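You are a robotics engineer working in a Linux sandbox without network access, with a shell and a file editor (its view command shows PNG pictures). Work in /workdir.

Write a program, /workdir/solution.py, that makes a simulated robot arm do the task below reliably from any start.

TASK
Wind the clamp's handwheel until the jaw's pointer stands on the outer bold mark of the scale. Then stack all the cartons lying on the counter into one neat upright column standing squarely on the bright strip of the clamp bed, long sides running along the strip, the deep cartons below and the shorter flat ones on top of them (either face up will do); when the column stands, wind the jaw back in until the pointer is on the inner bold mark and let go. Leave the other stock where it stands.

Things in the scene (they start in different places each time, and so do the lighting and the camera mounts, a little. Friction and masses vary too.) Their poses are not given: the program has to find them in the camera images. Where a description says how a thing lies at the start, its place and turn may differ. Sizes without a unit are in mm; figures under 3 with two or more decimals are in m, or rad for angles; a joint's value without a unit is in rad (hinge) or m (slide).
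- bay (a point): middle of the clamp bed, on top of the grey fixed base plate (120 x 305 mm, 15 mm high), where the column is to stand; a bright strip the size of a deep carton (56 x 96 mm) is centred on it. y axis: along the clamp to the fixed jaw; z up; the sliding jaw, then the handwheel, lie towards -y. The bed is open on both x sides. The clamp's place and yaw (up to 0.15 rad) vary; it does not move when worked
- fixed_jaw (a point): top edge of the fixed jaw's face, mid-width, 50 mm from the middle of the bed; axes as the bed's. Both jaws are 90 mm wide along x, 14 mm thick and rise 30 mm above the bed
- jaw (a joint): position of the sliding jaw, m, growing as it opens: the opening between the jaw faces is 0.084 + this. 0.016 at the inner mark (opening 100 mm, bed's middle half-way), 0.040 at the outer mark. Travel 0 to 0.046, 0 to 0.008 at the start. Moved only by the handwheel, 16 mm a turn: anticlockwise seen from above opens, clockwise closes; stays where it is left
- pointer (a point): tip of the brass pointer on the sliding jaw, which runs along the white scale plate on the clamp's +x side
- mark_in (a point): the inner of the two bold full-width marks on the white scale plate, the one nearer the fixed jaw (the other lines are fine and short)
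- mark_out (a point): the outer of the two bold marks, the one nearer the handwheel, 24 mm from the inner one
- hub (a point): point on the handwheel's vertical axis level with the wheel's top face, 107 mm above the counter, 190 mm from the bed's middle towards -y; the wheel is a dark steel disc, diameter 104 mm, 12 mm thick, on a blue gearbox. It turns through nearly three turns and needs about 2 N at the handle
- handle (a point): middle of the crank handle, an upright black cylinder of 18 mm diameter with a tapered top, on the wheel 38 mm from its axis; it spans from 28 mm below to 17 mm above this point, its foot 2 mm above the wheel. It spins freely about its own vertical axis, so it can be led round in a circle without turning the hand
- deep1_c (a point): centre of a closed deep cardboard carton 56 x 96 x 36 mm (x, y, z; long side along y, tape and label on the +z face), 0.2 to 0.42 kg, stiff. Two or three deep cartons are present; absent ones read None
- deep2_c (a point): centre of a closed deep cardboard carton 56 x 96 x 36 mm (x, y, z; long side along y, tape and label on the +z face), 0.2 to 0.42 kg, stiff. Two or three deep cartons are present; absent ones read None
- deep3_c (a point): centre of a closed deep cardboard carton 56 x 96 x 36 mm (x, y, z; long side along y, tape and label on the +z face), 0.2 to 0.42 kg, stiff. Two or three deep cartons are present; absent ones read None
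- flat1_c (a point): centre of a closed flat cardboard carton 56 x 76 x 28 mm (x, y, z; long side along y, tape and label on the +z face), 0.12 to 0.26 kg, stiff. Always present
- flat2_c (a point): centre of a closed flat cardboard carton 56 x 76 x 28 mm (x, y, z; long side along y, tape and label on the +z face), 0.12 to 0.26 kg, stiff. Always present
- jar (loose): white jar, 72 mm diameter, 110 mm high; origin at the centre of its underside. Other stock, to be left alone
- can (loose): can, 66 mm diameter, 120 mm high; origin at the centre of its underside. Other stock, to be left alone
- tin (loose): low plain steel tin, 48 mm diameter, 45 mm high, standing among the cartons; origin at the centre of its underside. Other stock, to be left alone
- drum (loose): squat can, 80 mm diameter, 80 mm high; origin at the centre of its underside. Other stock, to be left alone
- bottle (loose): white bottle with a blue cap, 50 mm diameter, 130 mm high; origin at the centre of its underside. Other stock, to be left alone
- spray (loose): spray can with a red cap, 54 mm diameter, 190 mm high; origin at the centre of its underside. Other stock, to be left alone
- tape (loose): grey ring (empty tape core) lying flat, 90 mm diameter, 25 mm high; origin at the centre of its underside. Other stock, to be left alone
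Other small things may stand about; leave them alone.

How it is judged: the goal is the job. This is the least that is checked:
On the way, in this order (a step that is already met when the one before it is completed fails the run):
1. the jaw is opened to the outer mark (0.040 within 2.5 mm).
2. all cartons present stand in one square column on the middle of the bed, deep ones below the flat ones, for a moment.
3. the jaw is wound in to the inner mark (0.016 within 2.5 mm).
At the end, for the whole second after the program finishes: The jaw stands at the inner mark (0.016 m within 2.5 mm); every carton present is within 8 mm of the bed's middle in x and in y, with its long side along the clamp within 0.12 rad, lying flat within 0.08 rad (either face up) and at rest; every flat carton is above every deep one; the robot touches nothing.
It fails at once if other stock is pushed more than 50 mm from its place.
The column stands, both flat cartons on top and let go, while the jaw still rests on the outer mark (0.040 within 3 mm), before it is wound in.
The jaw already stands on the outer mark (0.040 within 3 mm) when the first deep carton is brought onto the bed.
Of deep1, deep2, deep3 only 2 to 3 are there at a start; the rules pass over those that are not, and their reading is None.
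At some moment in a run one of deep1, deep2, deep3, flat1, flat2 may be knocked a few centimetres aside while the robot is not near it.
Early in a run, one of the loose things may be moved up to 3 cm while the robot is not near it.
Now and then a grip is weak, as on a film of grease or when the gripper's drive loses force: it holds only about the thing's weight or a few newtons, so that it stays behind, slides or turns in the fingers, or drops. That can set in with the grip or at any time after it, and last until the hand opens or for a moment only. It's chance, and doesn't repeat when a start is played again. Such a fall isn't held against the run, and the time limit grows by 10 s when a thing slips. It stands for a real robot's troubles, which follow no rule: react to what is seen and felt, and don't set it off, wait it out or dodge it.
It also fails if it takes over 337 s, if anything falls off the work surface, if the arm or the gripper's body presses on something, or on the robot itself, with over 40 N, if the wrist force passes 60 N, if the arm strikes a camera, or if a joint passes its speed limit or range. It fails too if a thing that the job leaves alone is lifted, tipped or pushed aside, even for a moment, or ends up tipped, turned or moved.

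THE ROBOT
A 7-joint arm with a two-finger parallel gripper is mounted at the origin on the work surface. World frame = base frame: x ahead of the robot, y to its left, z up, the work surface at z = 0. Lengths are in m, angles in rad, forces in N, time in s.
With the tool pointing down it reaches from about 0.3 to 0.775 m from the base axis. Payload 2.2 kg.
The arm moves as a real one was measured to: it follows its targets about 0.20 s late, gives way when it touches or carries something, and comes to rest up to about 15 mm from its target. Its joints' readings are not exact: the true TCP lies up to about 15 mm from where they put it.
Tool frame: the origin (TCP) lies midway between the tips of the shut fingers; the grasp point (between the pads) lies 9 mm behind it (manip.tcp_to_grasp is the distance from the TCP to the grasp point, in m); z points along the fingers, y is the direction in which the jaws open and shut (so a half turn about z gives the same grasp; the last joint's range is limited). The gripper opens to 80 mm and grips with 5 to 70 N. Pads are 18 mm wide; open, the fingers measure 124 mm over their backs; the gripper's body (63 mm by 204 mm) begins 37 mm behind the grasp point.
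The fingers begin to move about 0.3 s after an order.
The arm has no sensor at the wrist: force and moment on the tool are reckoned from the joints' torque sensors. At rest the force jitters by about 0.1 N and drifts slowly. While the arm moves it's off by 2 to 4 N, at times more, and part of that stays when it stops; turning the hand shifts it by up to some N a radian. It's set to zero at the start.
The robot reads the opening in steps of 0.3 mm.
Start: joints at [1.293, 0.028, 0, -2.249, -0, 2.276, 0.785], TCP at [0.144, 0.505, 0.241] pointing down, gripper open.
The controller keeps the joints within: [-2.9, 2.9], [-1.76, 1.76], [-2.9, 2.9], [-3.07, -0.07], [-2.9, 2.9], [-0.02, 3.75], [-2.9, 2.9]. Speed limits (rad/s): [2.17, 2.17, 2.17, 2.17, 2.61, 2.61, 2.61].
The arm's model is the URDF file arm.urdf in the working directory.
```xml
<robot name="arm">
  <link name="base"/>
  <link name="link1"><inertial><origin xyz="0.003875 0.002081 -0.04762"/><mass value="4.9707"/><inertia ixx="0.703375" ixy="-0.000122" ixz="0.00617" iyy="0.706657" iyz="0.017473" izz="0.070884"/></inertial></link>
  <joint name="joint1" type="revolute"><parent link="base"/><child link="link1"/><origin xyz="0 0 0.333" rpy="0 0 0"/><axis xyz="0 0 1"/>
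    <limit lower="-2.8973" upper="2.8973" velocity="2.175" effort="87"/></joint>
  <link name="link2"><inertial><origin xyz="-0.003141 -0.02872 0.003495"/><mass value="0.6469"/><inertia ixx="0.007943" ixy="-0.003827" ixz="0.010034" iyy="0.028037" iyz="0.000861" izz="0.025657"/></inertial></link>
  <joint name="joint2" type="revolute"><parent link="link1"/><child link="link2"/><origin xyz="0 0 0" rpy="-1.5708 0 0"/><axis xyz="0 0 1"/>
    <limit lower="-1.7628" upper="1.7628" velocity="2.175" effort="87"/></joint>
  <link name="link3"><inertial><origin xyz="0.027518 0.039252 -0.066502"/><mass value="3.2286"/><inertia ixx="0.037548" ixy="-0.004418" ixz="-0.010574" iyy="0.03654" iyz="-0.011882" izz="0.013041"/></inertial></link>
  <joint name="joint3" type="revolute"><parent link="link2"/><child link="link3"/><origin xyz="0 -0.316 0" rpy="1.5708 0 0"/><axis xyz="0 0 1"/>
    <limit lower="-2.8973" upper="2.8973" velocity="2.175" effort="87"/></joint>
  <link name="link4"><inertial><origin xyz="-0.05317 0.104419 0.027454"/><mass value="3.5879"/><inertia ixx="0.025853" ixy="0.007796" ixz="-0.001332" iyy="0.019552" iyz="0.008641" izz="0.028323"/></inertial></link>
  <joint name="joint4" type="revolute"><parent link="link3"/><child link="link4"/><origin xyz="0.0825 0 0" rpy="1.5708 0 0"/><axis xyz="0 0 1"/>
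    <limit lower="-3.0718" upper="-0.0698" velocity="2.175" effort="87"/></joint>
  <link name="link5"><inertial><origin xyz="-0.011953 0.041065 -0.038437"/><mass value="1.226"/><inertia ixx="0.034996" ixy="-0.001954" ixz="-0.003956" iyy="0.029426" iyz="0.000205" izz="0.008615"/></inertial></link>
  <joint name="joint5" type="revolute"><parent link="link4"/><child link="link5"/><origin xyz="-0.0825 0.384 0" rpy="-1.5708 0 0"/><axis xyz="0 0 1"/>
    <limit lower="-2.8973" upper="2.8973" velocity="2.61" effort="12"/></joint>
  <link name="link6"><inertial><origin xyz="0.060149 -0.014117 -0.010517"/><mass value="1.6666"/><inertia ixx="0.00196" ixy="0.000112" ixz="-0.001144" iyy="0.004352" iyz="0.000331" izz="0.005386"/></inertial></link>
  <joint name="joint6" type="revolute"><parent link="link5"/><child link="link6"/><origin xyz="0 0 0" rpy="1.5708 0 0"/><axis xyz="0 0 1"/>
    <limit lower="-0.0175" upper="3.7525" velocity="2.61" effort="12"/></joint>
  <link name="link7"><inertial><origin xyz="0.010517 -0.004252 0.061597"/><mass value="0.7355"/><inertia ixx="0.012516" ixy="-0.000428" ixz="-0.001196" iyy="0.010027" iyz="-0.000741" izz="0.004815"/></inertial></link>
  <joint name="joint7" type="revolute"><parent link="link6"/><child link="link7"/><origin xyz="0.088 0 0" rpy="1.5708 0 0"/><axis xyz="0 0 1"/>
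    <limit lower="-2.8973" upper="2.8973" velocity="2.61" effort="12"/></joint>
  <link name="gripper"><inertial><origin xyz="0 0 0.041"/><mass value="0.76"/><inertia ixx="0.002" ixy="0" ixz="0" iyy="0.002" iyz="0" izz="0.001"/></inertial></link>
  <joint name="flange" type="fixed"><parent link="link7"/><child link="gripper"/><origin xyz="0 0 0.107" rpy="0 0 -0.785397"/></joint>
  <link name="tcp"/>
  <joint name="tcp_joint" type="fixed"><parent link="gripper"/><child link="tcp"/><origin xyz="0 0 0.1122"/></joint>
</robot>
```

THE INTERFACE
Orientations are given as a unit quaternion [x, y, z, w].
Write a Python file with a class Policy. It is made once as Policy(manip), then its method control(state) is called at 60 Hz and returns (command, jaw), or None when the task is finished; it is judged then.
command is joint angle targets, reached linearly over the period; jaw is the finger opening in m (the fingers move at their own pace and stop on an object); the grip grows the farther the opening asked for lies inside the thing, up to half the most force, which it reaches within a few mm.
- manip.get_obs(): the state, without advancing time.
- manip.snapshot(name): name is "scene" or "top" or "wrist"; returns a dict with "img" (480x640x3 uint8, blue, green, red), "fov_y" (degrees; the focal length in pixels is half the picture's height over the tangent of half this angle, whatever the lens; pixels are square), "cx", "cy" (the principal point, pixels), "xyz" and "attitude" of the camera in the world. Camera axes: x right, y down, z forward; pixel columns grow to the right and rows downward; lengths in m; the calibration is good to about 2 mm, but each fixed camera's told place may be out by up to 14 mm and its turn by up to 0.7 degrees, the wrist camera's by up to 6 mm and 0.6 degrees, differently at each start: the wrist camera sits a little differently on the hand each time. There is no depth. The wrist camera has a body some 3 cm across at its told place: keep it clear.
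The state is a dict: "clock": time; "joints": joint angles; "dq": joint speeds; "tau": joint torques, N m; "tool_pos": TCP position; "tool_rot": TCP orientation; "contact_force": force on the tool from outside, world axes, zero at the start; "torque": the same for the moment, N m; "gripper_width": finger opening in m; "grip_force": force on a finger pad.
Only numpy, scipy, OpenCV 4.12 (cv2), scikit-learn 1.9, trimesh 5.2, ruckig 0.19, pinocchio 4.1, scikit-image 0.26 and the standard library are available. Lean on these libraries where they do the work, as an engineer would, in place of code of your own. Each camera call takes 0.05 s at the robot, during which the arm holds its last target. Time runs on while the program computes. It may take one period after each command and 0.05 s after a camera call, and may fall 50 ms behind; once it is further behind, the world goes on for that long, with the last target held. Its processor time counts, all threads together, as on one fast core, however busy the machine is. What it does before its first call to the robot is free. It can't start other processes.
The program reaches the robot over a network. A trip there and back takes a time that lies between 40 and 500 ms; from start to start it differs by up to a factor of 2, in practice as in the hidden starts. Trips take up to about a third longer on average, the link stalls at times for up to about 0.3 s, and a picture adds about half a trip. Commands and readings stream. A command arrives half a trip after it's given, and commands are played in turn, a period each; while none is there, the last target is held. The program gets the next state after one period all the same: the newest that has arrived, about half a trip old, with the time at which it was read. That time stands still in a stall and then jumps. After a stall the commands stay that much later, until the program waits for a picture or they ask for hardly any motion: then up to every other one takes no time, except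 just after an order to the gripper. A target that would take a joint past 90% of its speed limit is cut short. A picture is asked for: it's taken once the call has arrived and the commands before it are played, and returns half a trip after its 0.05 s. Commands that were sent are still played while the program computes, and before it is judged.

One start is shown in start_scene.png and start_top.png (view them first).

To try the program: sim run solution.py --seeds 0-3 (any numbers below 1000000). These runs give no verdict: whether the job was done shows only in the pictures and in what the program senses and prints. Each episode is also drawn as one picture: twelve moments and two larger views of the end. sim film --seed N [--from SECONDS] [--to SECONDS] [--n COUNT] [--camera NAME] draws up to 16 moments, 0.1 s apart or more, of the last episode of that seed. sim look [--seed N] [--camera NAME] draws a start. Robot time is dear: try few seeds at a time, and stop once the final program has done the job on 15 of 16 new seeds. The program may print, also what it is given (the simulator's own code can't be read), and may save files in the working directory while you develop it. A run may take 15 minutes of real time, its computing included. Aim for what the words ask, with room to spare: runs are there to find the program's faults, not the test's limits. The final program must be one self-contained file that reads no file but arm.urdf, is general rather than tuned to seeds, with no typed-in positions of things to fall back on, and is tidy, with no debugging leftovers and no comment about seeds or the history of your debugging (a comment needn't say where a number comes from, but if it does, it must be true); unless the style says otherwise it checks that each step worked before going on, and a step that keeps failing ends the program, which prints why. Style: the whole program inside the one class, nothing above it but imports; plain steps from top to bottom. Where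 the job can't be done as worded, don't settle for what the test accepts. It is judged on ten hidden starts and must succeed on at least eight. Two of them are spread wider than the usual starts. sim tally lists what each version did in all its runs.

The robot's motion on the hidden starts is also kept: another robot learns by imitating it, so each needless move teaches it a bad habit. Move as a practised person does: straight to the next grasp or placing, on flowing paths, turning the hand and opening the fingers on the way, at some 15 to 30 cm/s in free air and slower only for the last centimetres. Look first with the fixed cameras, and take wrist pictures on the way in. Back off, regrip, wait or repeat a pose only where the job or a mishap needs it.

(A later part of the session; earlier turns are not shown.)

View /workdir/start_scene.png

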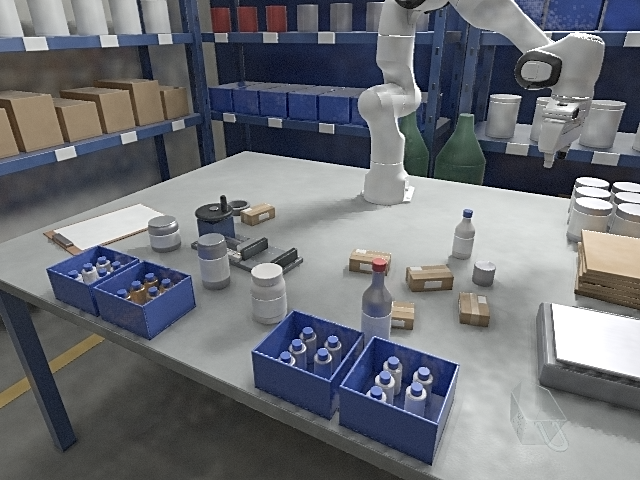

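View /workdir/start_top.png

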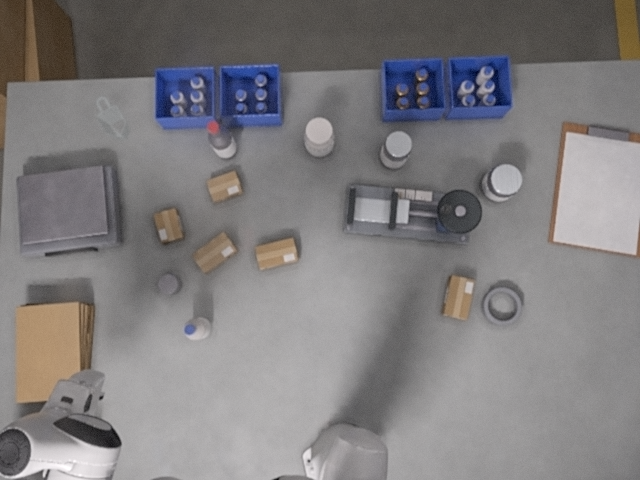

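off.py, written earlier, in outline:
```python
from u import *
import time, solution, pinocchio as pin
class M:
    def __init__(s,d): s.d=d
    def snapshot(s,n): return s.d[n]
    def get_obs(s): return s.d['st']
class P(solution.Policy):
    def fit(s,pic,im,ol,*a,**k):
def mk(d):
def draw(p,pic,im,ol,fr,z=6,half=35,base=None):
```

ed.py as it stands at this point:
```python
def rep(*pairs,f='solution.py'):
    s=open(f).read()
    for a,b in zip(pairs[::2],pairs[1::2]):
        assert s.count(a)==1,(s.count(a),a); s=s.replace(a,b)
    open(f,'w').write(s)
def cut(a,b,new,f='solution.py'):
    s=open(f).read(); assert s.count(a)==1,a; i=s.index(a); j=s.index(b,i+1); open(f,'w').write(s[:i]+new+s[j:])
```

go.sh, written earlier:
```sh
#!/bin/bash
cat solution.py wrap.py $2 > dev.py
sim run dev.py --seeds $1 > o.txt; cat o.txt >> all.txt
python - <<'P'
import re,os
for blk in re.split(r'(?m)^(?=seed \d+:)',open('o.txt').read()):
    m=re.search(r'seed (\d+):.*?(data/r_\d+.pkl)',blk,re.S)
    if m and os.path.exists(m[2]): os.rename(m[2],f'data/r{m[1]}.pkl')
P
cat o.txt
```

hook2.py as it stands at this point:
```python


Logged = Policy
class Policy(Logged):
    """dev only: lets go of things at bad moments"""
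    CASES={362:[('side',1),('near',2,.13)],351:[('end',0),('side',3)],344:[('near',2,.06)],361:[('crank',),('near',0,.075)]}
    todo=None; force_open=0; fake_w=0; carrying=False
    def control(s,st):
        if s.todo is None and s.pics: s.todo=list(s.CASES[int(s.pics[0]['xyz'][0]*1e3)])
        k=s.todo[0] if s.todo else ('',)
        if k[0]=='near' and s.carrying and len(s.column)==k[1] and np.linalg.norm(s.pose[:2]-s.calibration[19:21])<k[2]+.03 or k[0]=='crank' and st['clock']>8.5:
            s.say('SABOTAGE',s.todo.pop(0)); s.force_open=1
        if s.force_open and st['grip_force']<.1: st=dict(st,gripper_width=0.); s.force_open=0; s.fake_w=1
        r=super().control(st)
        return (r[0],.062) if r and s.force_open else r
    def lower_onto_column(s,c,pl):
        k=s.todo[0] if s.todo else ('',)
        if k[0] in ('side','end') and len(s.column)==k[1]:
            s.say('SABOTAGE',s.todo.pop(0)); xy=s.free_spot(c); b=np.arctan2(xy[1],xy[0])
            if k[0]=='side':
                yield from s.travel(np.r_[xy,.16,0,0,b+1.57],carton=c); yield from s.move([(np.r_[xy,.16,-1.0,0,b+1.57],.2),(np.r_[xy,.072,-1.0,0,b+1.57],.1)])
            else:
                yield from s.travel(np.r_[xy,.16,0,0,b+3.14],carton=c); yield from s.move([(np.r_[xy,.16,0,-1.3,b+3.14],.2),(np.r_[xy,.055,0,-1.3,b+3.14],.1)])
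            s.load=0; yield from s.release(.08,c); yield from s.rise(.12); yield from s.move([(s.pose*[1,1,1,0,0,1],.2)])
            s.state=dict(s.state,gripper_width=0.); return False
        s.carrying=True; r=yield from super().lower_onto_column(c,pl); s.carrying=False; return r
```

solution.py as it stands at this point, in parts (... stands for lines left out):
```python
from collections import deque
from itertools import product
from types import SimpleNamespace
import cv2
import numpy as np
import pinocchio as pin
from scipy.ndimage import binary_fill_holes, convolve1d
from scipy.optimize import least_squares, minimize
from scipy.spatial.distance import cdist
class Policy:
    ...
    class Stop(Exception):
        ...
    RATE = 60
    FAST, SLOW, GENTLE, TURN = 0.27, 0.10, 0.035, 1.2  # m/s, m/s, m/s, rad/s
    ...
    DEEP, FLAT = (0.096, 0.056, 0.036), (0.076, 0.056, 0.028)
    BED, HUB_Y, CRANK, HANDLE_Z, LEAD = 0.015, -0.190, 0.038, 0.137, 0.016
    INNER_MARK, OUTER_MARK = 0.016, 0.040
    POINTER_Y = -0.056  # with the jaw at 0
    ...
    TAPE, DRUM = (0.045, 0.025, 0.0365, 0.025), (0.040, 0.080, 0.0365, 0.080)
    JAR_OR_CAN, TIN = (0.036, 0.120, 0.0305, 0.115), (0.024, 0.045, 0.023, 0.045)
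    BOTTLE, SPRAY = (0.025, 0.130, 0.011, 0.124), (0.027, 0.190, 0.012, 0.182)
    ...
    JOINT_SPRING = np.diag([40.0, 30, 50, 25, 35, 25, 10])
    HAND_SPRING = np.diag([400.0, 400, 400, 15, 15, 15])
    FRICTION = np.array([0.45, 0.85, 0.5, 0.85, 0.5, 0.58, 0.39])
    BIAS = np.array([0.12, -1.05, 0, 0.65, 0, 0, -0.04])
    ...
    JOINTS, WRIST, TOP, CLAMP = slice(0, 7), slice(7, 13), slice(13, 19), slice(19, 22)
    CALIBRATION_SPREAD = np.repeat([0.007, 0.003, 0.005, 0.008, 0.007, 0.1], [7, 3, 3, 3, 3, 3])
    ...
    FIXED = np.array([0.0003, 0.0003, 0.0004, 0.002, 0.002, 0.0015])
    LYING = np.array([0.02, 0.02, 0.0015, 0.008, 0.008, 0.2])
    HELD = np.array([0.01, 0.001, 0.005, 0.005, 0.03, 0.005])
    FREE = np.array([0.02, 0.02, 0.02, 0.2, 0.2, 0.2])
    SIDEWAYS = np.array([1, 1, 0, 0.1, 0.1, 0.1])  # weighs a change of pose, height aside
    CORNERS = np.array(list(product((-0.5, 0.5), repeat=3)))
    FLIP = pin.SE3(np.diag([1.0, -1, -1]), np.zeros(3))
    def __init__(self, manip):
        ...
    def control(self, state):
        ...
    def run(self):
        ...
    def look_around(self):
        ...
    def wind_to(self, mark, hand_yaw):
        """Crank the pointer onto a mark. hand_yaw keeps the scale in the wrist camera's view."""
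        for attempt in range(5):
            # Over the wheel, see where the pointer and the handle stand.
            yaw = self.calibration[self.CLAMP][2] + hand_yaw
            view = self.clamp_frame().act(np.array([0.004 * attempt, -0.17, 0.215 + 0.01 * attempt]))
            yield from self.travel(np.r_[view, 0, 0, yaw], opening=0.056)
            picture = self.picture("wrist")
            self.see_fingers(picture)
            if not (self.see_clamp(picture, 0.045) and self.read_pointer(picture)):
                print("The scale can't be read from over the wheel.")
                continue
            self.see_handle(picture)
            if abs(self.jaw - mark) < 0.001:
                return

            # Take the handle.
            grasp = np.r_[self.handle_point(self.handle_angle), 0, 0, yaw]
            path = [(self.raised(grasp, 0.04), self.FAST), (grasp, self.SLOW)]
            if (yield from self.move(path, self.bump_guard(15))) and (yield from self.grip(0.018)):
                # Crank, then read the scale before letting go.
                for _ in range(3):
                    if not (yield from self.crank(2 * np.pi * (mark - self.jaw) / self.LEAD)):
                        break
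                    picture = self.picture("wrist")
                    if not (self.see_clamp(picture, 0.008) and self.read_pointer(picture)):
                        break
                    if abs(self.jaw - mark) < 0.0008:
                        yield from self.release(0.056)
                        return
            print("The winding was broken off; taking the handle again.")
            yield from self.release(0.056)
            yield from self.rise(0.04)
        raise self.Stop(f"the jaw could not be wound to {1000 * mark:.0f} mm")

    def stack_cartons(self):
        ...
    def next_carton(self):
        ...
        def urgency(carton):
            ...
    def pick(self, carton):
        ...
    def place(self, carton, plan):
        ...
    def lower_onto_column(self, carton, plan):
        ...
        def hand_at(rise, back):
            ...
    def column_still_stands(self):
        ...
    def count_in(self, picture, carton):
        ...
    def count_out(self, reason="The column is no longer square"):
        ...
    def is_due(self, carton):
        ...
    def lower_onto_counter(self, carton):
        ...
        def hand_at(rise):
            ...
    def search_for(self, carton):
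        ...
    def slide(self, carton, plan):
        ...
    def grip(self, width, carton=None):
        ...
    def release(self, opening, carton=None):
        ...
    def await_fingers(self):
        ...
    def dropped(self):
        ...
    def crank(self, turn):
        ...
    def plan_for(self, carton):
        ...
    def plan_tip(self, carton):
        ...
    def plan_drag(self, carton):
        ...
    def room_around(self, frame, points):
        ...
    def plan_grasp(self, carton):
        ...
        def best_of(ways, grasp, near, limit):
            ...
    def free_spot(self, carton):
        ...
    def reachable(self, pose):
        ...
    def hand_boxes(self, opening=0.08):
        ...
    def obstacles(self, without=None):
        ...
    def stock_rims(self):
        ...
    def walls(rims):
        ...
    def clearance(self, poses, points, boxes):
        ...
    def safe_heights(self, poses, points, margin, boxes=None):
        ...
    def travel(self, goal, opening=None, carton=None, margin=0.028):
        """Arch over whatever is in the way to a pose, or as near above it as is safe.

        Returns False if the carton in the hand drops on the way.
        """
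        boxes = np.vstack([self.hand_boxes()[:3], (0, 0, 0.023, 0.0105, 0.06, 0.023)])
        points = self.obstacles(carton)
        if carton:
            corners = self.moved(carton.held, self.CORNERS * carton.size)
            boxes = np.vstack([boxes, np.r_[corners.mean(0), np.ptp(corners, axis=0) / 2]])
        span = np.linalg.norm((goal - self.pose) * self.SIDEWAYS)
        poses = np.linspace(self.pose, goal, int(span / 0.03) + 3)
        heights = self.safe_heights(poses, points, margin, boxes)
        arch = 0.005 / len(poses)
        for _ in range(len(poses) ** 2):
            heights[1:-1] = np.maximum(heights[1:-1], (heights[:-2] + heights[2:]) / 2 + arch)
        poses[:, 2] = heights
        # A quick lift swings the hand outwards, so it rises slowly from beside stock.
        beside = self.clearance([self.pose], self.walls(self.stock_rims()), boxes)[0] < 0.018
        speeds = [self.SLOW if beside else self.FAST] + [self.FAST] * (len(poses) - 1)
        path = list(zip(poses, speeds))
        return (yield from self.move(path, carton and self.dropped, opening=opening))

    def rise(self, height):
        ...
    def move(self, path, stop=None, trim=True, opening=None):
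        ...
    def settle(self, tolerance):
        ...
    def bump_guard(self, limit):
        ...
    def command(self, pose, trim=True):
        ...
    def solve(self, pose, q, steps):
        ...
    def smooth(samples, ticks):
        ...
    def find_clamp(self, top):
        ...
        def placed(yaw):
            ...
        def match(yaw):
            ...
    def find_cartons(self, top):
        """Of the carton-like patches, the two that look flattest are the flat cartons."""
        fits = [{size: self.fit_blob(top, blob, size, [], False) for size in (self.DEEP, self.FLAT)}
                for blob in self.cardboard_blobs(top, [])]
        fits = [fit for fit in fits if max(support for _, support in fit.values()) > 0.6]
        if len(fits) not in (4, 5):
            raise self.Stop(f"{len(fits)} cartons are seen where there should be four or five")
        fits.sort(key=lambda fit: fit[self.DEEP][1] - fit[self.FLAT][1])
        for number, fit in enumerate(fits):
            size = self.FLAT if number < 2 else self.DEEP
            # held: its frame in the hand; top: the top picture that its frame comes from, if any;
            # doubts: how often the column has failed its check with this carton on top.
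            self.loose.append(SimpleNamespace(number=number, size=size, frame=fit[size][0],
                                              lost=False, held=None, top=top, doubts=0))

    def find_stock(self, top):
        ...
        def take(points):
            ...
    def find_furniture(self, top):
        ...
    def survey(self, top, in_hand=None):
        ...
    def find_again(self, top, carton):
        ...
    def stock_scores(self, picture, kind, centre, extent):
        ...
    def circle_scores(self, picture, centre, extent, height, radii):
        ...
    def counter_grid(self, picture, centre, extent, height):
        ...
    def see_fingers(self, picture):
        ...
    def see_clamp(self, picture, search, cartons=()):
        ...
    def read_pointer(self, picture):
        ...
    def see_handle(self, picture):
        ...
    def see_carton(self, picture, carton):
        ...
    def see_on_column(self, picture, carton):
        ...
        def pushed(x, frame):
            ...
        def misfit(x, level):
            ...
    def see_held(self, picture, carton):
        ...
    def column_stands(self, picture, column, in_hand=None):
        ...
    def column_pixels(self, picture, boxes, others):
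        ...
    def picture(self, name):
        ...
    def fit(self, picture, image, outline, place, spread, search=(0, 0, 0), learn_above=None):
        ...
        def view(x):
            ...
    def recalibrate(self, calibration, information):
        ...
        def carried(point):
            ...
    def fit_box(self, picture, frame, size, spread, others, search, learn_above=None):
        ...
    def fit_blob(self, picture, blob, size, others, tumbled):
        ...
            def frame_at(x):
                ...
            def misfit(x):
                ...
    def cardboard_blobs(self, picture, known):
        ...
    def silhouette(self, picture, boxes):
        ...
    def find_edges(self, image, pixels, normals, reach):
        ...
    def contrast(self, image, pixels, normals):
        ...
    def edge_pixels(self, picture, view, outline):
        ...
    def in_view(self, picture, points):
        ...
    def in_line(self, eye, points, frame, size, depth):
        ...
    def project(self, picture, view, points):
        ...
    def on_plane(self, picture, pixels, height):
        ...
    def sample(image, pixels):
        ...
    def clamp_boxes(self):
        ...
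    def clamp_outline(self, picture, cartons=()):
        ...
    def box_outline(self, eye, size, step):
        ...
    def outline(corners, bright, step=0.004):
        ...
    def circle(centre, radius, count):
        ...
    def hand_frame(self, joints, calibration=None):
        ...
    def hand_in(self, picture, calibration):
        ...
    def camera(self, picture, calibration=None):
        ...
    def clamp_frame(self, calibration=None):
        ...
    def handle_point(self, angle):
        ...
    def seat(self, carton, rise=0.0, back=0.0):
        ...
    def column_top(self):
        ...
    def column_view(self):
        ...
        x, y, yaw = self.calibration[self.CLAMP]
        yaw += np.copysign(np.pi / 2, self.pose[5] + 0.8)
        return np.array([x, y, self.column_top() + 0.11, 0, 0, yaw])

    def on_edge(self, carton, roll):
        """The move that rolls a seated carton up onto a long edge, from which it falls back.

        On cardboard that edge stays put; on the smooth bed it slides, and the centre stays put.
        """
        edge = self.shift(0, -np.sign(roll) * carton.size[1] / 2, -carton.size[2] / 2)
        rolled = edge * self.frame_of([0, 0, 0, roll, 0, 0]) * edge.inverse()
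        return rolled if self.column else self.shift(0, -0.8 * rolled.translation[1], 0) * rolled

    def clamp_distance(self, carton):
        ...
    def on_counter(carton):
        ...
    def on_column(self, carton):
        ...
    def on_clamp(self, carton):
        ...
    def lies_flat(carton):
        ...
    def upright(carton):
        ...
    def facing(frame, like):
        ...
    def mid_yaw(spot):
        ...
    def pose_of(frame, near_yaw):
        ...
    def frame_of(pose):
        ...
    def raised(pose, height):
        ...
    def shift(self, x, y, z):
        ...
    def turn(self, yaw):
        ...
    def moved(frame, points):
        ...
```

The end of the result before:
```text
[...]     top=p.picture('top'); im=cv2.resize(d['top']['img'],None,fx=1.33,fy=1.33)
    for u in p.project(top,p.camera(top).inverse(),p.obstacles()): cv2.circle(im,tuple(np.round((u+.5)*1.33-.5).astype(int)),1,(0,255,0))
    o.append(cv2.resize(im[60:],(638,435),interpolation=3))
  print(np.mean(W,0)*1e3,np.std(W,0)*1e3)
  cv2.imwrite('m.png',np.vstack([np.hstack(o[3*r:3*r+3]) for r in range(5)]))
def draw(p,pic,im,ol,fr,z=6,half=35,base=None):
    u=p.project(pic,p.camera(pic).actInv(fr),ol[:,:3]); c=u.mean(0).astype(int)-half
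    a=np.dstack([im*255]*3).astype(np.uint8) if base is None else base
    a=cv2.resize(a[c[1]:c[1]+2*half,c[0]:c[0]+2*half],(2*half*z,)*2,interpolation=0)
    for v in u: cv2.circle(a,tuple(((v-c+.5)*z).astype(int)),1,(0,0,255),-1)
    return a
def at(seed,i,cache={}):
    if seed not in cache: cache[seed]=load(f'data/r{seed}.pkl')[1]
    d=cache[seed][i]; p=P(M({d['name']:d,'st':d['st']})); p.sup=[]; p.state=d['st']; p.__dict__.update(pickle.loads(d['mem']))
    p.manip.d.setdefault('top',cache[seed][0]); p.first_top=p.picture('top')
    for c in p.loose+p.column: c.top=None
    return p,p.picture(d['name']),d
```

```bash
cd /workdir && export OMP_NUM_THREADS=1; cat > dep.py <<'E'
import sys
from off import *
np.set_printoptions(precision=1,suppress=True,linewidth=200)
for seed,t0 in [(2,25),(8,34),(21,22.4)]:
    l,ps=load(f'data/r{seed}.pkl'); l=np.array(l); T=np.array([d['st']['clock'] for d in ps])
    p,_,_=at(seed,int(np.searchsorted(T,t0)))
    pts=np.vstack([p.circle(np.r_[s.xy,z],s.kind[0],30) for s in p.stock for z in np.arange(s.kind[1],0,-.01)])
    print(seed,[(s.xy-p.calibration[19:21])*1e3 for s in p.stock if s.kind==p.JAR_OR_CAN])
    for r in l[(l[:,0]>t0-3.5)&(l[:,0]<t0+.8)][::9]:
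        print('%.1f'%r[0],'tgt %.1f act %.1f'%tuple(1e3*p.clearance([r[1:7],r[7:13]],pts,p.hand_boxes(r[22]))),r[1:7]*1e3,(r[7:13]-r[1:7])*1e3,r[19:22])
E
python dep.py
```

```text
2 [array([121.3, -19.4]), array([ 87.1, 206.5])]
21.5 tgt 46.7 act 46.4 [ 622.6 -129.6   93.8 -359.3   -0.5 1442.3] [ 0.1 -1.2 -0.7  4.9 -1.8 -1.8] [-0.6 -1.1 -2. ]
21.7 tgt 46.7 act 46.0 [ 622.6 -129.5   93.8 -359.3   -0.5 1442.3] [ 0.7  0.2 -0.5  3.4 -3.3 -1.5] [ 0.  -1.9 -1.9]
21.8 tgt 46.8 act 45.8 [ 622.6 -129.5   92.1 -359.2    0.3 1442.2] [ 0.9  0.3  1.5  2.2 -4.1 -1.4] [-0.1 -1.7 -2. ]
22.0 tgt 41.0 act 45.8 [ 622.6 -129.5   82.1 -359.     5.  1441.5] [ 1.   0.2 11.5  0.9 -8.6 -0.7] [ 0.5 -3.1 -2.3]
22.1 tgt 27.3 act 46.1 [ 622.6 -129.5   67.6 -358.7   11.9 1440.6] [  0.8   0.5  24.1  -0.5 -13.5   0.7] [ 0.8 -1.3 -1.1]
22.3 tgt 15.5 act 41.3 [ 622.6 -129.    54.9 -358.5   17.5 1439.8] [ -0.6   0.1  27.3  -0.5 -12.7   0.9] [ 0.5 -1.3 -1.1]
22.4 tgt 9.8 act 27.7 [ 622.9 -127.    48.3 -358.4   19.  1439.6] [-2.7 -1.6 19.1  1.8 -7.2  0.2] [-0.3 -2.7 -2.4]
22.6 tgt 7.2 act 15.7 [ 623.2 -124.6   44.  -358.4   19.  1439.6] [-3.2 -3.  10.   3.3 -2.9 -0.3] [-0.5 -2.2 -2.8]
22.7 tgt 6.6 act 9.8 [ 623.3 -123.4   41.9 -358.4   19.  1439.6] [-2.  -2.4  4.9  2.6 -1.6 -0.2] [ 0.5 -0.5 -0.5]
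22.9 tgt 6.5 act 6.8 [ 623.4 -123.3   41.8 -358.4   19.  1439.6] [ 0.  -0.5  1.7  0.7 -1.1  0.1] [-0.3 -0.2 -2.3]
23.0 tgt 6.5 act 5.5 [ 623.4 -123.3   41.1 -358.4   19.  1439.6] [ 1.2  0.3  1.1 -0.5 -0.7  0.2] [-0.5 -0.1 -0.8]
23.2 tgt 7.1 act 5.9 [ 623.4 -123.3   37.8 -358.4   19.  1439.6] [ 0.5  0.3  2.2  2.6 -0.5  0. ] [-0.5 -1.5 -0.3]
23.3 tgt 7.7 act 7.9 [ 623.4 -123.3   35.1 -358.4   19.  1439.6] [-0.6  0.3  1.4  5.3 -0.4 -0.2] [-1.3 -0.5  0.1]
23.5 tgt 7.6 act 7.5 [ 623.4 -123.3   34.8 -358.4   19.  1439.6] [ 0.1  0.   1.4  1.9  0.  -0.4] [-2.5 -0.6  2. ]
23.8 tgt 7.6 act 7.5 [ 623.4 -123.3   34.8 -358.4   19.  1439.6] [ 0.2  0.   1.4  1.5  0.1 -0.4] [-2.9 -0.6  2.8]
23.9 tgt 7.6 act 7.0 [ 623.4 -123.3   34.8 -358.4   19.  1439.6] [ 0.6 -0.1  1.5 -0.3  0.2 -0.5] [-0.5  0.1  1.8]
24.4 tgt 7.6 act 5.9 [ 623.4 -123.3   34.8 -358.4   19.  1439.6] [ 2.2 -0.4  0.9 -3.6  0.5 -0.6] [0.2 0.3 1.8]
24.6 tgt 7.3 act 5.9 [ 623.4 -123.3   37.2 -358.4   19.  1439.6] [ 2.3 -0.4 -1.5 -3.6  0.5 -0.6] [0.3 0.2 1.7]
24.7 tgt 9.8 act 5.9 [ 623.4 -123.3   48.1 -358.4   19.  1439.6] [  2.3  -0.4 -12.4  -3.6   0.5  -0.6] [0.3 0.1 1.8]
24.9 tgt 23.0 act 4.9 [ 623.4 -123.3   62.9 -358.4   19.  1439.6] [  2.7  -0.5 -25.4  -4.8   0.5  -0.6] [ 1.1 -1.6  1.5]
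25.0 tgt 35.3 act 7.3 [ 623.4 -123.3   77.8 -358.4   19.  1439.6] [  3.5  -0.6 -30.9  -4.6   0.4  -0. ] [ 0.3 -1.2 -2.5]
25.1 tgt 35.4 act 10.1 [ 623.9 -117.5   92.4 -352.6   18.7 1436.7] [  3.2  -6.4 -42.4 -10.4   0.6   3.1] [-0.3  0.1 -2.5]
25.3 tgt 40.5 act 31.9 [ 626.4  -90.2  105.7 -325.4   17.2 1422.7] [  0.6 -33.4 -29.5 -37.7   1.4  17.7] [ 0.4 -1.1 -1.8]
25.5 tgt 61.5 act 33.5 [ 630.   -52.1  117.5 -287.4   15.2 1403.3] [ -4.4 -69.7 -33.  -70.2   3.3  35.8] [-2.3 -1.2  0.5]
25.6 tgt 66.3 act 35.0 [ 633.5  -13.4  127.8 -248.8   13.2 1383.5] [ -7.6 -94.2 -32.8 -88.5   4.9  47.8] [-0.7 -3.3 -0.4]
25.8 tgt 37.5 act 48.4 [ 637.2   25.7  136.7 -209.8   11.1 1363.5] [ -8.5 -97.2 -28.6 -93.2   2.6  55.2] [-1.1 -2.3  1.7]
8 [array([142.6, -20.7]), array([132.7, 107.3])]
30.5 tgt 28.4 act 27.4 [ 618.7  -54.2   89.6 -118.9   -2.9 1649.5] [-4.5  3.1 -2.   4.3 -1.5 -4.3] [ 2.1  2.5 -3.9]
30.6 tgt 28.4 act 28.7 [ 618.7  -54.2   89.6 -118.9   -2.9 1649.5] [-2.6  1.6 -0.2  2.5 -1.  -2.9] [ 2.2  1.7 -4.8]
30.8 tgt 27.2 act 29.8 [ 618.7  -54.2   88.3 -118.9   -2.5 1649.5] [-1.3 -0.   2.6  1.8 -0.9 -0.8] [ 1.5  0.3 -4.7]
31.0 tgt 18.7 act 30.1 [ 618.7  -54.2   79.3 -118.5    0.3 1649.4] [-0.9 -0.4 12.   1.  -3.5  0. ] [ 1.8  0.6 -5.2]
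31.1 tgt 7.7 act 27.9 [ 618.7  -54.2   64.7 -117.9    4.8 1649.3] [-1.2 -0.4 24.3  1.7 -8.2  0.1] [ 1.3  0.  -3.8]
31.3 tgt 7.3 act 19.9 [ 618.7  -54.    50.6 -117.3    9.1 1649.1] [ -1.5  -0.7  29.5  -0.4 -11.2  -0.2] [ 1.9 -0.2 -2.3]
31.4 tgt 7.2 act 10.3 [ 618.6  -52.4   41.8 -117.    11.  1649. ] [-2.2 -2.3 24.2  0.3 -9.7 -0.9] [ 1.4 -2.5 -2.3]
31.6 tgt 7.7 act 9.9 [ 618.4  -49.9   37.1 -117.    11.1 1649. ] [-2.4 -4.3 13.6  2.2 -6.  -1.3] [ 2.2 -0.2 -3.6]
31.7 tgt 7.5 act 9.0 [ 618.2  -48.2   34.1 -117.    11.1 1649. ] [-1.4 -4.1  6.6  2.7 -3.9 -1.1] [ 2.9  0.6 -4.4]
31.9 tgt 7.4 act 7.8 [ 618.2  -47.9   33.5 -117.    11.1 1649. ] [ 0.1 -1.6  2.4  1.3 -2.7 -0.6] [ 0.2 -1.1 -4.1]
32.0 tgt 7.3 act 6.3 [ 618.2  -47.9   33.4 -117.    11.1 1649. ] [ 1.2  0.2  0.8  0.  -1.7 -0.1] [ 2.3 -0.5 -4.3]
32.2 tgt 7.2 act 6.0 [ 618.2  -47.9   31.5 -117.    11.1 1649. ] [ 1.2  0.5  1.8  0.7 -1.1 -0.1] [ 1.9 -0.  -3.4]
32.3 tgt 7.6 act 7.1 [ 618.2  -47.9   27.8 -117.    11.1 1649. ] [ 0.   0.3  2.6  4.  -1.2 -0.4] [ 1.9  0.5 -2.8]
32.5 tgt 7.8 act 7.8 [ 618.2  -47.9   26.5 -117.    11.1 1649. ] [-0.4  0.1  1.   4.6 -1.1 -0.6] [-1.8 -0.7 -0.4]
32.8 tgt 7.8 act 7.6 [ 618.2  -47.9   26.5 -117.    11.1 1649. ] [-0.1  0.1  1.   4.2 -1.1 -0.6] [-2.6 -0.9  0. ]
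32.9 tgt 7.8 act 7.6 [ 618.2  -47.9   26.5 -117.    11.1 1649. ] [-0.1  0.1  1.   4.2 -1.1 -0.6] [-2.7 -0.9 -0.1]
33.1 tgt 7.8 act 6.5 [ 618.2  -47.9   26.5 -117.    11.1 1649. ] [ 1.1  0.   1.2  0.2 -0.4 -0.6] [-0.6  1.1 -0.6]
33.4 tgt 7.8 act 5.8 [ 618.2  -47.9   26.9 -117.    11.1 1649. ] [ 2.1 -0.1  0.6 -1.6 -0.1 -0.7] [ 0.4  0.4 -0.3]
33.5 tgt 7.2 act 5.7 [ 618.2  -47.9   32.8 -117.    11.1 1649. ] [ 2.1 -0.1 -5.3 -1.7 -0.1 -0.7] [ 0.4  0.5 -0.4]
33.7 tgt 7.8 act 5.7 [ 618.2  -47.9   46.4 -117.    11.1 1649. ] [  2.1  -0.1 -18.9  -1.8  -0.   -0.7] [ 0.3  0.5 -0.7]
33.8 tgt 7.2 act 4.6 [ 618.2  -47.9   61.3 -117.    11.1 1649. ] [  2.8  -0.1 -29.6  -2.2   0.2  -0.2] [ 1.1  1.8 -1.9]
34.0 tgt 16.0 act 4.4 [ 618.1  -48.    76.2 -116.9   11.1 1649.3] [  3.8   0.  -31.9  -2.1   0.1   0.2] [ 1.6 -0.3 -1.9]
34.1 tgt 30.4 act 3.3 [ 613.4  -55.8   90.2 -114.5   10.9 1665.2] [  9.    7.8 -29.1  -5.    0.3 -15.4] [ 1.7 -0.9 -1. ]
34.3 tgt 48.7 act 16.1 [ 596.9  -82.6  101.4 -106.1   10.1 1720. ] [ 24.1  34.3 -24.1 -12.7   1.1 -68.4] [ 2.8  2.7 -0.6]
34.4 tgt 109.3 act 30.5 [ 576.5 -115.9  110.9  -95.7    9.1 1788.2] [  37.2   57.3  -20.4  -17.3    6.7 -104.6] [3.8 3.7 0.3]
34.6 tgt 50.0 act 47.9 [ 555.9 -149.5  119.2  -85.1    8.1 1856.9] [  41.3   60.4  -18.7  -16.    11.  -119.7] [ 0.6  2.3 -0.5]
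34.7 tgt 50.0 act 119.5 [ 535.1 -183.3  126.3  -74.5    7.1 1926. ] [  42.1   56.9  -17.2  -14.5   11.7 -131.6] [ 3.   0.8 -0.6]
21 [array([ 97.3, 142.1]), array([127.1, -41.1])]
18.9 tgt 40.5 act 41.0 [ 620.4 -116.    90.7 -242.5    0.9 1440.1] [ 0.8 -2.5  1.   2.   2.1  0.1] [ 1.  -0.6 -0.6]
19.1 tgt 40.4 act 41.1 [ 620.4 -116.    90.7 -242.5    0.9 1440.1] [ 1.1 -1.4  1.2  1.4  1.5  1.1] [ 1.9 -0.9 -1.3]
19.2 tgt 36.5 act 41.0 [ 620.4 -116.    86.7 -242.4    2.  1440. ] [ 1.2  0.1  5.   0.7 -0.4  2.4] [ 1.9  0.2 -2.4]
19.4 tgt 24.5 act 40.5 [ 620.4 -116.    74.3 -242.2    5.6 1439.8] [ 0.6  0.9 16.7  0.3 -4.2  2.9] [ 2.7 -0.2 -1.3]
19.5 tgt 11.1 act 38.0 [ 620.4 -115.9   59.8 -242.     9.6 1439.6] [ 0.3  0.8 28.5 -0.9 -8.2  3. ] [3.5 0.1 0.7]
19.6 tgt 6.3 act 30.1 [ 620.6 -114.9   49.1 -241.8   12.2 1439.4] [ -0.7   0.   30.7  -1.3 -10.8   1.2] [2.1 1.  0.2]
19.8 tgt 7.0 act 15.2 [ 620.9 -112.5   43.7 -241.8   12.5 1439.4] [ -2.6  -2.   19.6   0.6 -10.   -2.4] [ 2.   1.3 -1.8]
20.0 tgt 6.1 act 8.6 [ 621.2 -110.4   40.  -241.8   12.5 1439.4] [-3.  -3.3 10.3  2.2 -8.  -3.7] [ 2.2  0.4 -1.4]
20.1 tgt 6.3 act 8.0 [ 621.2 -109.7   38.8 -241.8   12.5 1439.4] [-1.8 -2.2  4.8  1.9 -6.5 -3.5] [ 0.2  0.4 -1.4]
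20.3 tgt 6.3 act 6.0 [ 621.2 -109.7   38.7 -241.8   12.5 1439.4] [ 0.1 -0.2  1.6  0.4 -4.9 -2.6] [ 0.8  0.4 -1.1]
20.4 tgt 6.7 act 5.2 [ 621.2 -109.7   37.3 -241.8   12.5 1439.4] [ 1.2  0.6  1.9 -0.4 -3.3 -1.8] [ 0.6 -1.5 -1.9]
20.6 tgt 6.9 act 6.3 [ 621.2 -109.7   33.5 -241.8   12.5 1439.4] [ 0.5  0.6  3.4  2.6 -2.7 -1.7] [ 2.1 -0.1 -1.6]
20.7 tgt 6.3 act 6.8 [ 621.2 -109.7   31.8 -241.8   12.5 1439.4] [-0.6  0.4  1.4  5.2 -2.4 -2. ] [ 1.8 -0.1  1.8]
21.1 tgt 6.3 act 6.4 [ 621.2 -109.7   31.8 -241.8   12.5 1439.4] [ 0.1  0.2  1.3  2.8 -2.2 -2.1] [0.5 0.6 3.2]
21.2 tgt 6.3 act 6.4 [ 621.2 -109.7   31.8 -241.8   12.5 1439.4] [ 0.1  0.2  1.3  2.8 -2.2 -2.1] [1.  0.6 2.8]
21.4 tgt 6.3 act 5.5 [ 621.2 -109.7   31.8 -241.8   12.5 1439.4] [ 1.1  0.1  0.7 -0.1 -2.  -2.1] [0.1 0.3 0.7]
21.8 tgt 6.4 act 4.7 [ 621.2 -109.7   32.3 -241.8   12.5 1439.4] [ 1.6 -0.1 -1.2 -0.8 -1.9 -2.1] [-0.4  1.5  2. ]
21.9 tgt 6.2 act 4.6 [ 621.2 -109.7   39.3 -241.8   12.5 1439.4] [ 1.7 -0.1 -8.1 -0.9 -1.9 -2.1] [-0.1  1.2  1.8]
22.1 tgt 6.8 act 4.6 [ 621.2 -109.7   53.3 -241.8   12.5 1439.4] [  1.7  -0.1 -22.   -1.2  -1.9  -2. ] [0.6 0.5 1.2]
22.2 tgt 18.9 act 4.9 [ 621.2 -109.7   68.2 -241.8   12.5 1439.4] [  2.5  -0.2 -33.   -2.5  -1.2  -0.8] [ 1.5  1.2 -2.8]
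22.4 tgt 33.1 act 3.0 [ 620.5 -106.2   82.9 -239.6   12.4 1445.4] [  4.4  -3.8 -34.8  -5.   -0.5  -5.6] [ 1.8 -0.4 -1.9]
22.5 tgt 47.7 act 13.4 [ 615.7  -82.8   95.6 -225.5   11.7 1485. ] [  9.7 -27.2 -32.2 -19.5   0.6 -44.7] [1.6 0.8 0.4]
22.7 tgt 51.3 act 29.3 [ 608.   -45.5  106.3 -202.9   10.5 1548.2] [ 15.7 -60.9 -26.7 -37.6   3.2 -99.7] [ 3.   0.2 -0.2]
22.8 tgt 33.3 act 43.0 [ 600.    -7.   114.7 -179.6    9.3 1613.4] [  18.9  -78.   -22.6  -45.4    3.3 -129.4] [ 1.1 -2.3 -1.5]
23.0 tgt 35.6 act 48.7 [ 591.9   32.2  118.1 -155.8    8.1 1679.7] [  20.3  -77.6  -15.3  -47.     1.2 -132.8] [ 3.  -0.7 -0.8]
23.1 tgt 52.6 act 28.4 [ 583.7   71.6  118.5 -131.9    6.8 1746.5] [  20.5  -76.3   -7.   -48.9    0.5 -133.3] [ 2.2  1.  -0.5]
```

```bash
cd /workdir && export OMP_NUM_THREADS=1; python - <<'E'
from ed import *
rep('''        # A quick lift swings the hand outwards, so it rises slowly from beside stock.
        beside = self.clearance([self.pose], self.walls(self.stock_rims()), boxes)[0] < 0.018
        speeds = [self.SLOW if beside else self.FAST] + [self.FAST] * (len(poses) - 1)
        path = list(zip(poses, speeds))
''','''        path = [(pose, self.FAST) for pose in poses]

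        # A quick lift swings the hand outwards, so beside stock it rises slowly and edges away.
        stock = self.walls(self.stock_rims())
        if self.clearance([self.pose], stock, boxes)[0] < 0.018:
            steps = np.c_[self.circle(np.zeros(3), 0.003, 8), np.zeros((8, 3))]
            away = steps[self.clearance(self.pose + steps, stock, boxes).argmax()]
            path[:1] = [(self.raised(self.pose + away, 0.008), self.SLOW),
                        (poses[0] + away, self.SLOW)]
''',
'''        On cardboard that edge stays put; on the smooth bed it slides, and the centre stays put.
''','''        That edge slides a little as it falls, more so on the smooth bed, which is allowed for.
''',
'''        return rolled if self.column else self.shift(0, -0.8 * rolled.translation[1], 0) * rolled
''','''        return self.shift(0, -(0.5 if self.column else 0.8) * rolled.translation[1], 0) * rolled
''',
'''            view = self.clamp_frame().act(np.array([0.004 * attempt, -0.17, 0.215 + 0.01 * attempt]))
''','''            view = self.clamp_frame().act(np.r_[0.004 * attempt, -0.17, 0.215 + 0.01 * attempt])
''',
'''            # held: its frame in the hand; top: the top picture that its frame comes from, if any;
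            # doubts: how often the column has failed its check with this carton on top.
''','''            # number: tells cartons apart in comparisons; held: its frame in the hand;
            # top: the top picture that its frame comes from, if any;
            # doubts: how often the column has failed its check with this carton on top.
''')
rep("(np.r_[xy,.072,-1.0,0,b+1.57],.1)])","(np.r_[xy,.088,-1.05,0,b+1.57],.1)],s.bump_guard(10))",
"(np.r_[xy,.16,0,-1.3,b+3.14],.2),(np.r_[xy,.055,0,-1.3,b+3.14],.1)])","(np.r_[xy,.16,0,-1.2,b+3.14],.2),(np.r_[xy,.085,0,-1.2,b+3.14],.05)],s.bump_guard(8))",f='hook2.py')
E
awk 'length>100' solution.py; python -m pyflakes solution.py; grep -A25 -E "^seed (20|23)" all.txt | tail -60 | grep -vE "pointer True|clamp#.* (0.9|1.0)|handle"
```

```text
seed 22 drawn, picture: /workdir/pics/film_24_22.png
seed 23 drawn, picture: /workdir/pics/film_24_23.png
4 run
seed 0: ran (128.94 s, 0.66 s of it while the program computed)
  peaks (forces smoothed over 0.04 s; joint_speed as a share of its limit): {'wrist_N': 17.8, 'joint_speed': 0.62}
  printed:
     15.3 carton#5 3 True 0.99 [-4.  -1.8  1.1] z 0.0191 [ 0. -0.  1.]
     17.3 plan 3 [ 0.495  0.398  0.018 -0.    -0.     1.364] shift 0.000 room 0.0283 0 1.4
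     19.7 held#7 [0.86] [-0.7, -0.2, -1.9, 2.2, 1.7, 0.8]
     22.4 COLUMN#9 1 True (0.94, [0.9, 0.6, -0.1, 0.0, 0.0, -9.5])
     24.6 carton#10 2 True 1.0 [-1.4  2.7  0.3] z 0.0183 [ 0. -0.  1.]
     26.8 plan 2 [ 0.433 -0.27   0.011  0.    -0.     1.516] shift 0.000 room 0.0277 0 1.4
     28.9 held#12 [1.0] [0.9, -0.3, -1.3, 0.8, 0.6, -0.5]
     31.4 COLUMN#14 2 True (1.0, [-0.4, 0.9, -0.8, 0.0, -0.0, 3.3])
     34.3 carton#15 0 True 0.96 [-2.2 -2.4 -0.5] z 0.0175 [-0.  0.  1.]
     36.5 plan 0 [ 0.374  0.46   0.011 -0.     0.     0.807] shift 0.000 room 0.0308 0 1.4
     39.3 held#17 [0.94] [0.2, -0.4, 0.5, -0.7, -2.2, -0.5]
     42.2 SABOTAGE (2, 0, 0.036, 0)
     43.9 carton#20 4 True 0.99 [-1.2 -0.9 -0.9] z 0.0131 [0. 0. 1.]
     46.2 plan 4 [ 0.599  0.226  0.014  0.    -0.     0.312] shift 0.000 room 0.0151 0 1.4
     48.9 held#22 [0.98] [-0.3, -0.5, 0.0, 0.3, 1.0, 0.1]
--
seed 20: stopped at 32.33 s: the force at the wrist passed 60 N (32.33 s, 0.45 s of it while the program computed)
  peaks (forces smoothed over 0.04 s; joint_speed as a share of its limit): {'wrist_N': 60.04, 'joint_speed': 0.57}
  printed:
     14.6 carton#5 2 True 0.79 [-2.7  2.3 -0.2] z 0.0178 [-0.  0.  1.]
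     16.6 plan 2 [ 0.465 -0.405  0.017 -0.     0.     1.379] shift 0.008 room 0.0168 0 1.6
     19.3 held#7 [0.87] [1.7, -0.1, -0.5, 0.9, 2.6, 10.7]
     22.9 COLUMN#9 1 True (1.0, [-0.3, 2.1, -0.8, 0.0, -0.0, 8.3])
     24.9 carton#10 3 True 0.99 [-1.  -1.5  1.4] z 0.0194 [0. 0. 1.]
     27.1 plan 3 [ 0.563  0.323  0.012  0.    -0.     0.445] shift 0.000 room 0.0378 0 1.6
     27.1 SABOTAGE ('side', 1)
seed 23: stopped at 20.57 s: the arm or the gripper's body pressed on something with over 40 N (arm wrist2 on table_c0) (20.57 s, 0.25 s of it while the program computed)
  peaks (forces smoothed over 0.04 s; joint_speed as a share of its limit): {'wrist_N': 21.38, 'joint_speed': 0.97}
  printed:
     15.4 carton#5 2 True 0.85 [2.4 0.6 0.7] z 0.0187 [0. 0. 1.]
     17.6 plan 2 [ 0.567 -0.385  0.018  0.    -0.     2.672] shift 0.000 room 0.0441 0 1.4
     17.6 SABOTAGE ('end', 0)
seed 2 drawn, picture: /workdir/pics/film_32_2.png
seed 8 drawn, picture: /workdir/pics/film_32_8.png
seed 20 drawn, picture: /workdir/pics/film_32_20.png
seed 23 drawn, picture: /workdir/pics/film_32_23.png
4 run
```

```bash
cd /workdir && export OMP_NUM_THREADS=1; python - <<'E'
from ed import *
cut("            if k[0]=='side':","            s.load=0","""            y,r,p,z=(b,1.35,0,.102) if k[0]=='side' else (b+1.57,0,-1.25,.085)
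            yield from s.travel(np.r_[xy,.2,0,0,y],carton=c); yield from s.move([(np.r_[xy,.26,0,0,y],.2),(np.r_[xy,.26,r,p,y],.2)]); yield from s.settle(.003); yield from s.move([(np.r_[xy,z,r,p,y],.08)],s.bump_guard(10))
""",f='hook2.py')
rep("s.rise(.12)","s.rise(.17)",f='hook2.py')
E
python - <<'E'
from off import *
o=[load(f'data/r{s}.pkl')[1][0]['img'] for s in (20,23)]
cv2.imwrite('m.png',np.hstack(o))
E
```

View /workdir/m.png

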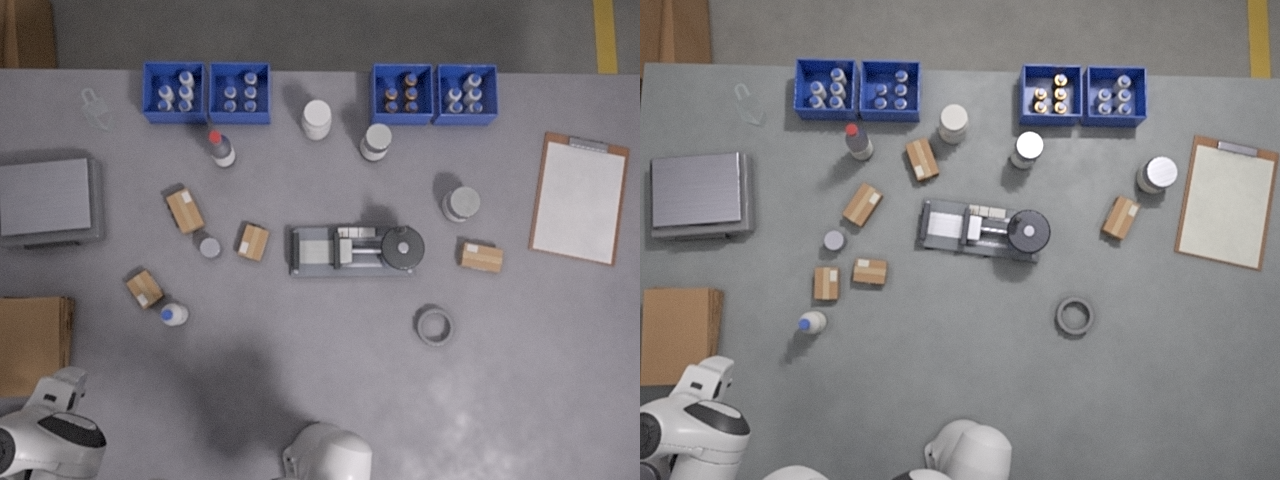

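```bash
cd /workdir && export OMP_NUM_THREADS=1; python - <<'E'
from ed import *
rep("xy=s.free_spot(c); b=np.arctan2(xy[1],xy[0])","xy=np.array([.39,.13]); b=0.0",f='hook2.py')
E
./go.sh 20 hook2.py | grep -vE "pointer True|clamp#.* (0.9|1.0)|handle"
```

```text
seed 20: ran (90.66 s, 0.61 s of it while the program computed)
  peaks (forces smoothed over 0.04 s; joint_speed as a share of its limit): {'wrist_N': 15.57, 'joint_speed': 0.6}
  printed:
     14.5 carton#5 2 True 0.78 [-2.7  2.8 -0.3] z 0.0177 [-0.  0.  1.]
     16.5 plan 2 [ 0.464 -0.405  0.017  0.     0.     1.379] shift 0.008 room 0.0169 0 1.6
     19.2 held#7 [0.87] [1.8, -0.1, -0.4, 0.8, 3.3, 10.5]
     22.6 COLUMN#9 1 True (1.0, [-0.1, 2.2, -0.8, 0.0, 0.0, 7.7])
     24.7 carton#10 3 True 0.98 [-1.5 -1.8  1.3] z 0.0193 [-0.  0.  1.]
     26.9 plan 3 [0.563 0.323 0.012 0.    0.    0.446] shift 0.000 room 0.0380 0 1.6
     26.9 SABOTAGE ('side', 1)
    A carton slipped out of the fingers.
     40.1 carton#13 3 True 1.0 [  19.3   30.9 -258.6] z 0.0207 [-0.  0.  1.]
     43.6 plan 3 [ 0.405  0.16   0.014  0.     0.    -0.078] shift 0.000 room 0.0163 0 1.6
    A carton slipped out of the fingers.
     45.0 carton#15 3 True 0.94 [ -4.8   0.7 -31.2] z 0.0186 [-0. -0.  1.]
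     47.6 plan 3 [ 0.404  0.161  0.012  0.     0.    -0.072] shift 0.000 room 0.0145 0 1.6
     49.6 held#17 [1.0] [-0.8, -0.4, -1.0, 0.9, -1.8, 2.2]
     52.6 COLUMN#19 2 True (1.0, [0.5, 1.2, -0.6, 0.0, 0.0, -2.6])
     54.4 carton#20 1 True 0.97 [ 0.1 -3.1 -0.2] z 0.0138 [0. 0. 1.]
     56.4 plan 1 [ 0.506  0.171  0.015  0.    -0.     2.83 ] shift 0.006 room 0.0125 0 1.6
     57.1 SABOTAGE ('near', 2, 0.13)
    A carton slipped out of the fingers.
     58.2 carton#22 1 True 0.92 [-17.7 -27.6 -81.3] z 0.0150 [0. 0. 1.]
     60.6 slide 1 [ 0.488  0.115  0.031  0.    -0.     1.899] [-0.069  0.034  0.   ] room 0.0197 12.0
    A carton can't be gripped as it lies; shifting it with the fingertips.
     64.6 carton#23 0 True 0.84 [ 2.2 -2.9  0.5] z 0.0145 [-0.  0.  1.]
     66.8 plan 0 [0.392 0.424 0.01  0.    0.    0.618] shift 0.000 room 0.0194 0 1.6
     69.4 held#25 [1.0] [-0.6, -0.4, -0.9, -0.4, 2.2, 0.3]
     72.1 COLUMN#27 3 True (1.0, [1.3, 0.2, -1.1, 0.0, 0.0, -0.4])
     73.8 carton#28 1 True 0.79 [-0.4 -3.1 -0.2] z 0.0138 [-0. -0.  1.]
     76.0 plan 1 [0.426 0.15  0.015 0.    0.    2.671] shift 0.000 room 0.0164 0 1.6
     77.6 held#30 [1.0] [0.0, -0.2, -0.5, 0.3, 8.6, 3.3]
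     79.9 COLUMN#31 4 True (1.0, [-0.1, 1.1, -1.0, 0.0, -0.0, 1.1])
    Done: 4 cartons stacked, jaw at 16.2 mm.
    data/r_362565.pkl [-1.0, 7.0, 2.8, -8.0, 14.3, -3.6, -1.7, -0.9, 0.2, 2.3, 5.7, 0.1, 1.6]
seed 20 drawn, picture: /workdir/pics/film_33_20.png
1 run
```

```bash
cd /workdir && export OMP_NUM_THREADS=1; python - <<'E'
from ed import *
rep("(b+1.57,0,-1.25,.085)","(b+1.57,0,-.95,.062)","351:[('end',0),('side',3)]","351:[('end',0),('end',3)]",f='hook2.py')
open('hook2.py','a').write('''    def plan_for(s,c):
        pl=super().plan_for(c); k=s.todo[0] if s.todo else ('',)
        if k[0]=='end' and len(s.column)==k[1] and pl.slide is None:
            pk=pl.pick.copy(); pk[:2]=c.frame.translation[:2]; pk[4]=.6; pk[2]=.017
            if s.clearance([pk],s.obstacles(c),s.hand_boxes())[0]>.008: pl.pick=pk
            else: s.todo.pop(0)
        return pl
''')
E
./go.sh 23 hook2.py | grep -vE "pointer True|clamp#.* (0.9|1.0)|handle"
```

```text
seed 23: ran (110.02 s, 0.71 s of it while the program computed)
  peaks (forces smoothed over 0.04 s; joint_speed as a share of its limit): {'wrist_N': 9.9, 'joint_speed': 0.85}
  printed:
     15.6 carton#5 2 True 0.88 [3.8 2.6 0.2] z 0.0182 [-0. -0.  1.]
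     17.8 plan 2 [ 0.569 -0.383  0.017  0.     0.6    2.67 ] shift 0.000 room 0.0466 0 1.4
     17.8 SABOTAGE ('end', 0)
    A carton slipped out of the fingers.
     30.7 carton#8 2 True 0.98 [   6.3   -8.5 -191.3] z 0.0437 [-1.  0.  0.]
     33.1 slide 2 [ 0.393  0.168  0.08   0.    -0.     1.587] [ 0.001 -0.065  0.014] room 0.0448 0.0
    A carton can't be gripped as it lies; shifting it with the fingertips.
     36.0 carton#9 2 True 0.99 [  0.2 -11.6 -26. ] z 0.0177 [-0. -0.  1.]
     39.0 plan 2 [0.395 0.058 0.017 0.    0.    1.586] shift 0.000 room 0.0250 0 1.4
     40.1 held#11 [0.88] [0.3, -0.1, -1.2, -1.7, -1.7, -5.6]
     43.0 COLUMN#13 1 True (1.0, [-0.7, 0.3, -0.8, -0.0, -0.0, 6.4])
     44.8 carton#14 3 True 0.99 [ 2.2  2.9 -1.1] z 0.0169 [-0.  0.  1.]
     47.0 plan 3 [0.59 0.26 0.01 0.   0.   2.58] shift 0.000 room 0.0349 0 1.4
     48.4 held#16 [1.0] [1.2, -0.2, 0.3, 0.9, 9.4, -0.9]
     50.9 COLUMN#18 2 True (1.0, [0.1, 1.2, -1.3, -0.0, -0.0, 4.9])
     52.9 carton#19 4 True 0.8 [0.  2.6 1.6] z 0.0196 [0. 0. 1.]
     55.0 plan 4 [ 0.692  0.112  0.013  0.    -0.36   0.365] shift 0.016 room 0.0144 0 1.4
     57.2 held#21 [0.87] [0.4, 0.2, -1.5, -1.6, 7.0, 9.6]
     59.9 COLUMN#23 3 True (0.91, [0.3, -0.5, -0.7, -0.0, 0.0, 5.7])
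     62.3 carton#24 0 True 0.92 [ 1.5 -0.3 -0.2] z 0.0138 [-0. -0.  1.]
     64.4 plan 0 [ 0.383  0.176  0.017 -0.     0.6    1.483] shift 0.000 room 0.0330 0 1.4
     64.4 SABOTAGE ('end', 3)
    A carton slipped out of the fingers.
     76.0 carton#27 0 True 0.95 [   5.7   -4.4 -196.4] z 0.0337 [-1.  0.  0.]
     79.0 slide 0 [ 0.393  0.166  0.06   0.    -0.     0.001] [ 0.    -0.065  0.014] room 0.0358 0.0
    A carton can't be gripped as it lies; shifting it with the fingertips.
     81.9 carton#28 0 True 0.95 [  0.    4.7 -19.1] z 0.0145 [0. 0. 1.]
     85.7 plan 0 [ 0.394  0.077  0.01   0.    -0.     1.574] shift 0.000 room 0.0137 0 1.4
     87.1 held#30 [1.0] [-1.2, -0.2, -4.8, 0.2, 3.6, -1.0]
     89.4 COLUMN#32 4 True (1.0, [-0.7, 1.3, -1.1, -0.0, -0.0, 5.5])
     91.5 carton#33 1 True 0.88 [-1.7  3.1 -0.5] z 0.0135 [0. 0. 1.]
     93.5 plan 1 [ 0.392  0.344  0.008 -0.    -0.     0.017] shift 0.000 room 0.0173 0 1.5
     96.6 held#35 [1.0] [-1.3, -0.3, -3.0, 0.4, 5.0, -1.0]
     99.1 COLUMN#36 5 True (1.0, [0.2, 1.3, -1.0, -0.0, 0.0, 3.4])
    106.7 clamp#38 0.83 [0.1, -0.1, -0.0]
    Done: 5 cartons stacked, jaw at 16.2 mm.
    data/r_351570.pkl [2.5, 10.3, 3.8, -2.2, 16.4, -6.4, -1.4, -0.7, -1.9, 4.8, 5.1, -4.4, -3.5]
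seed 23 drawn, picture: /workdir/pics/film_34_23.png
1 run
```

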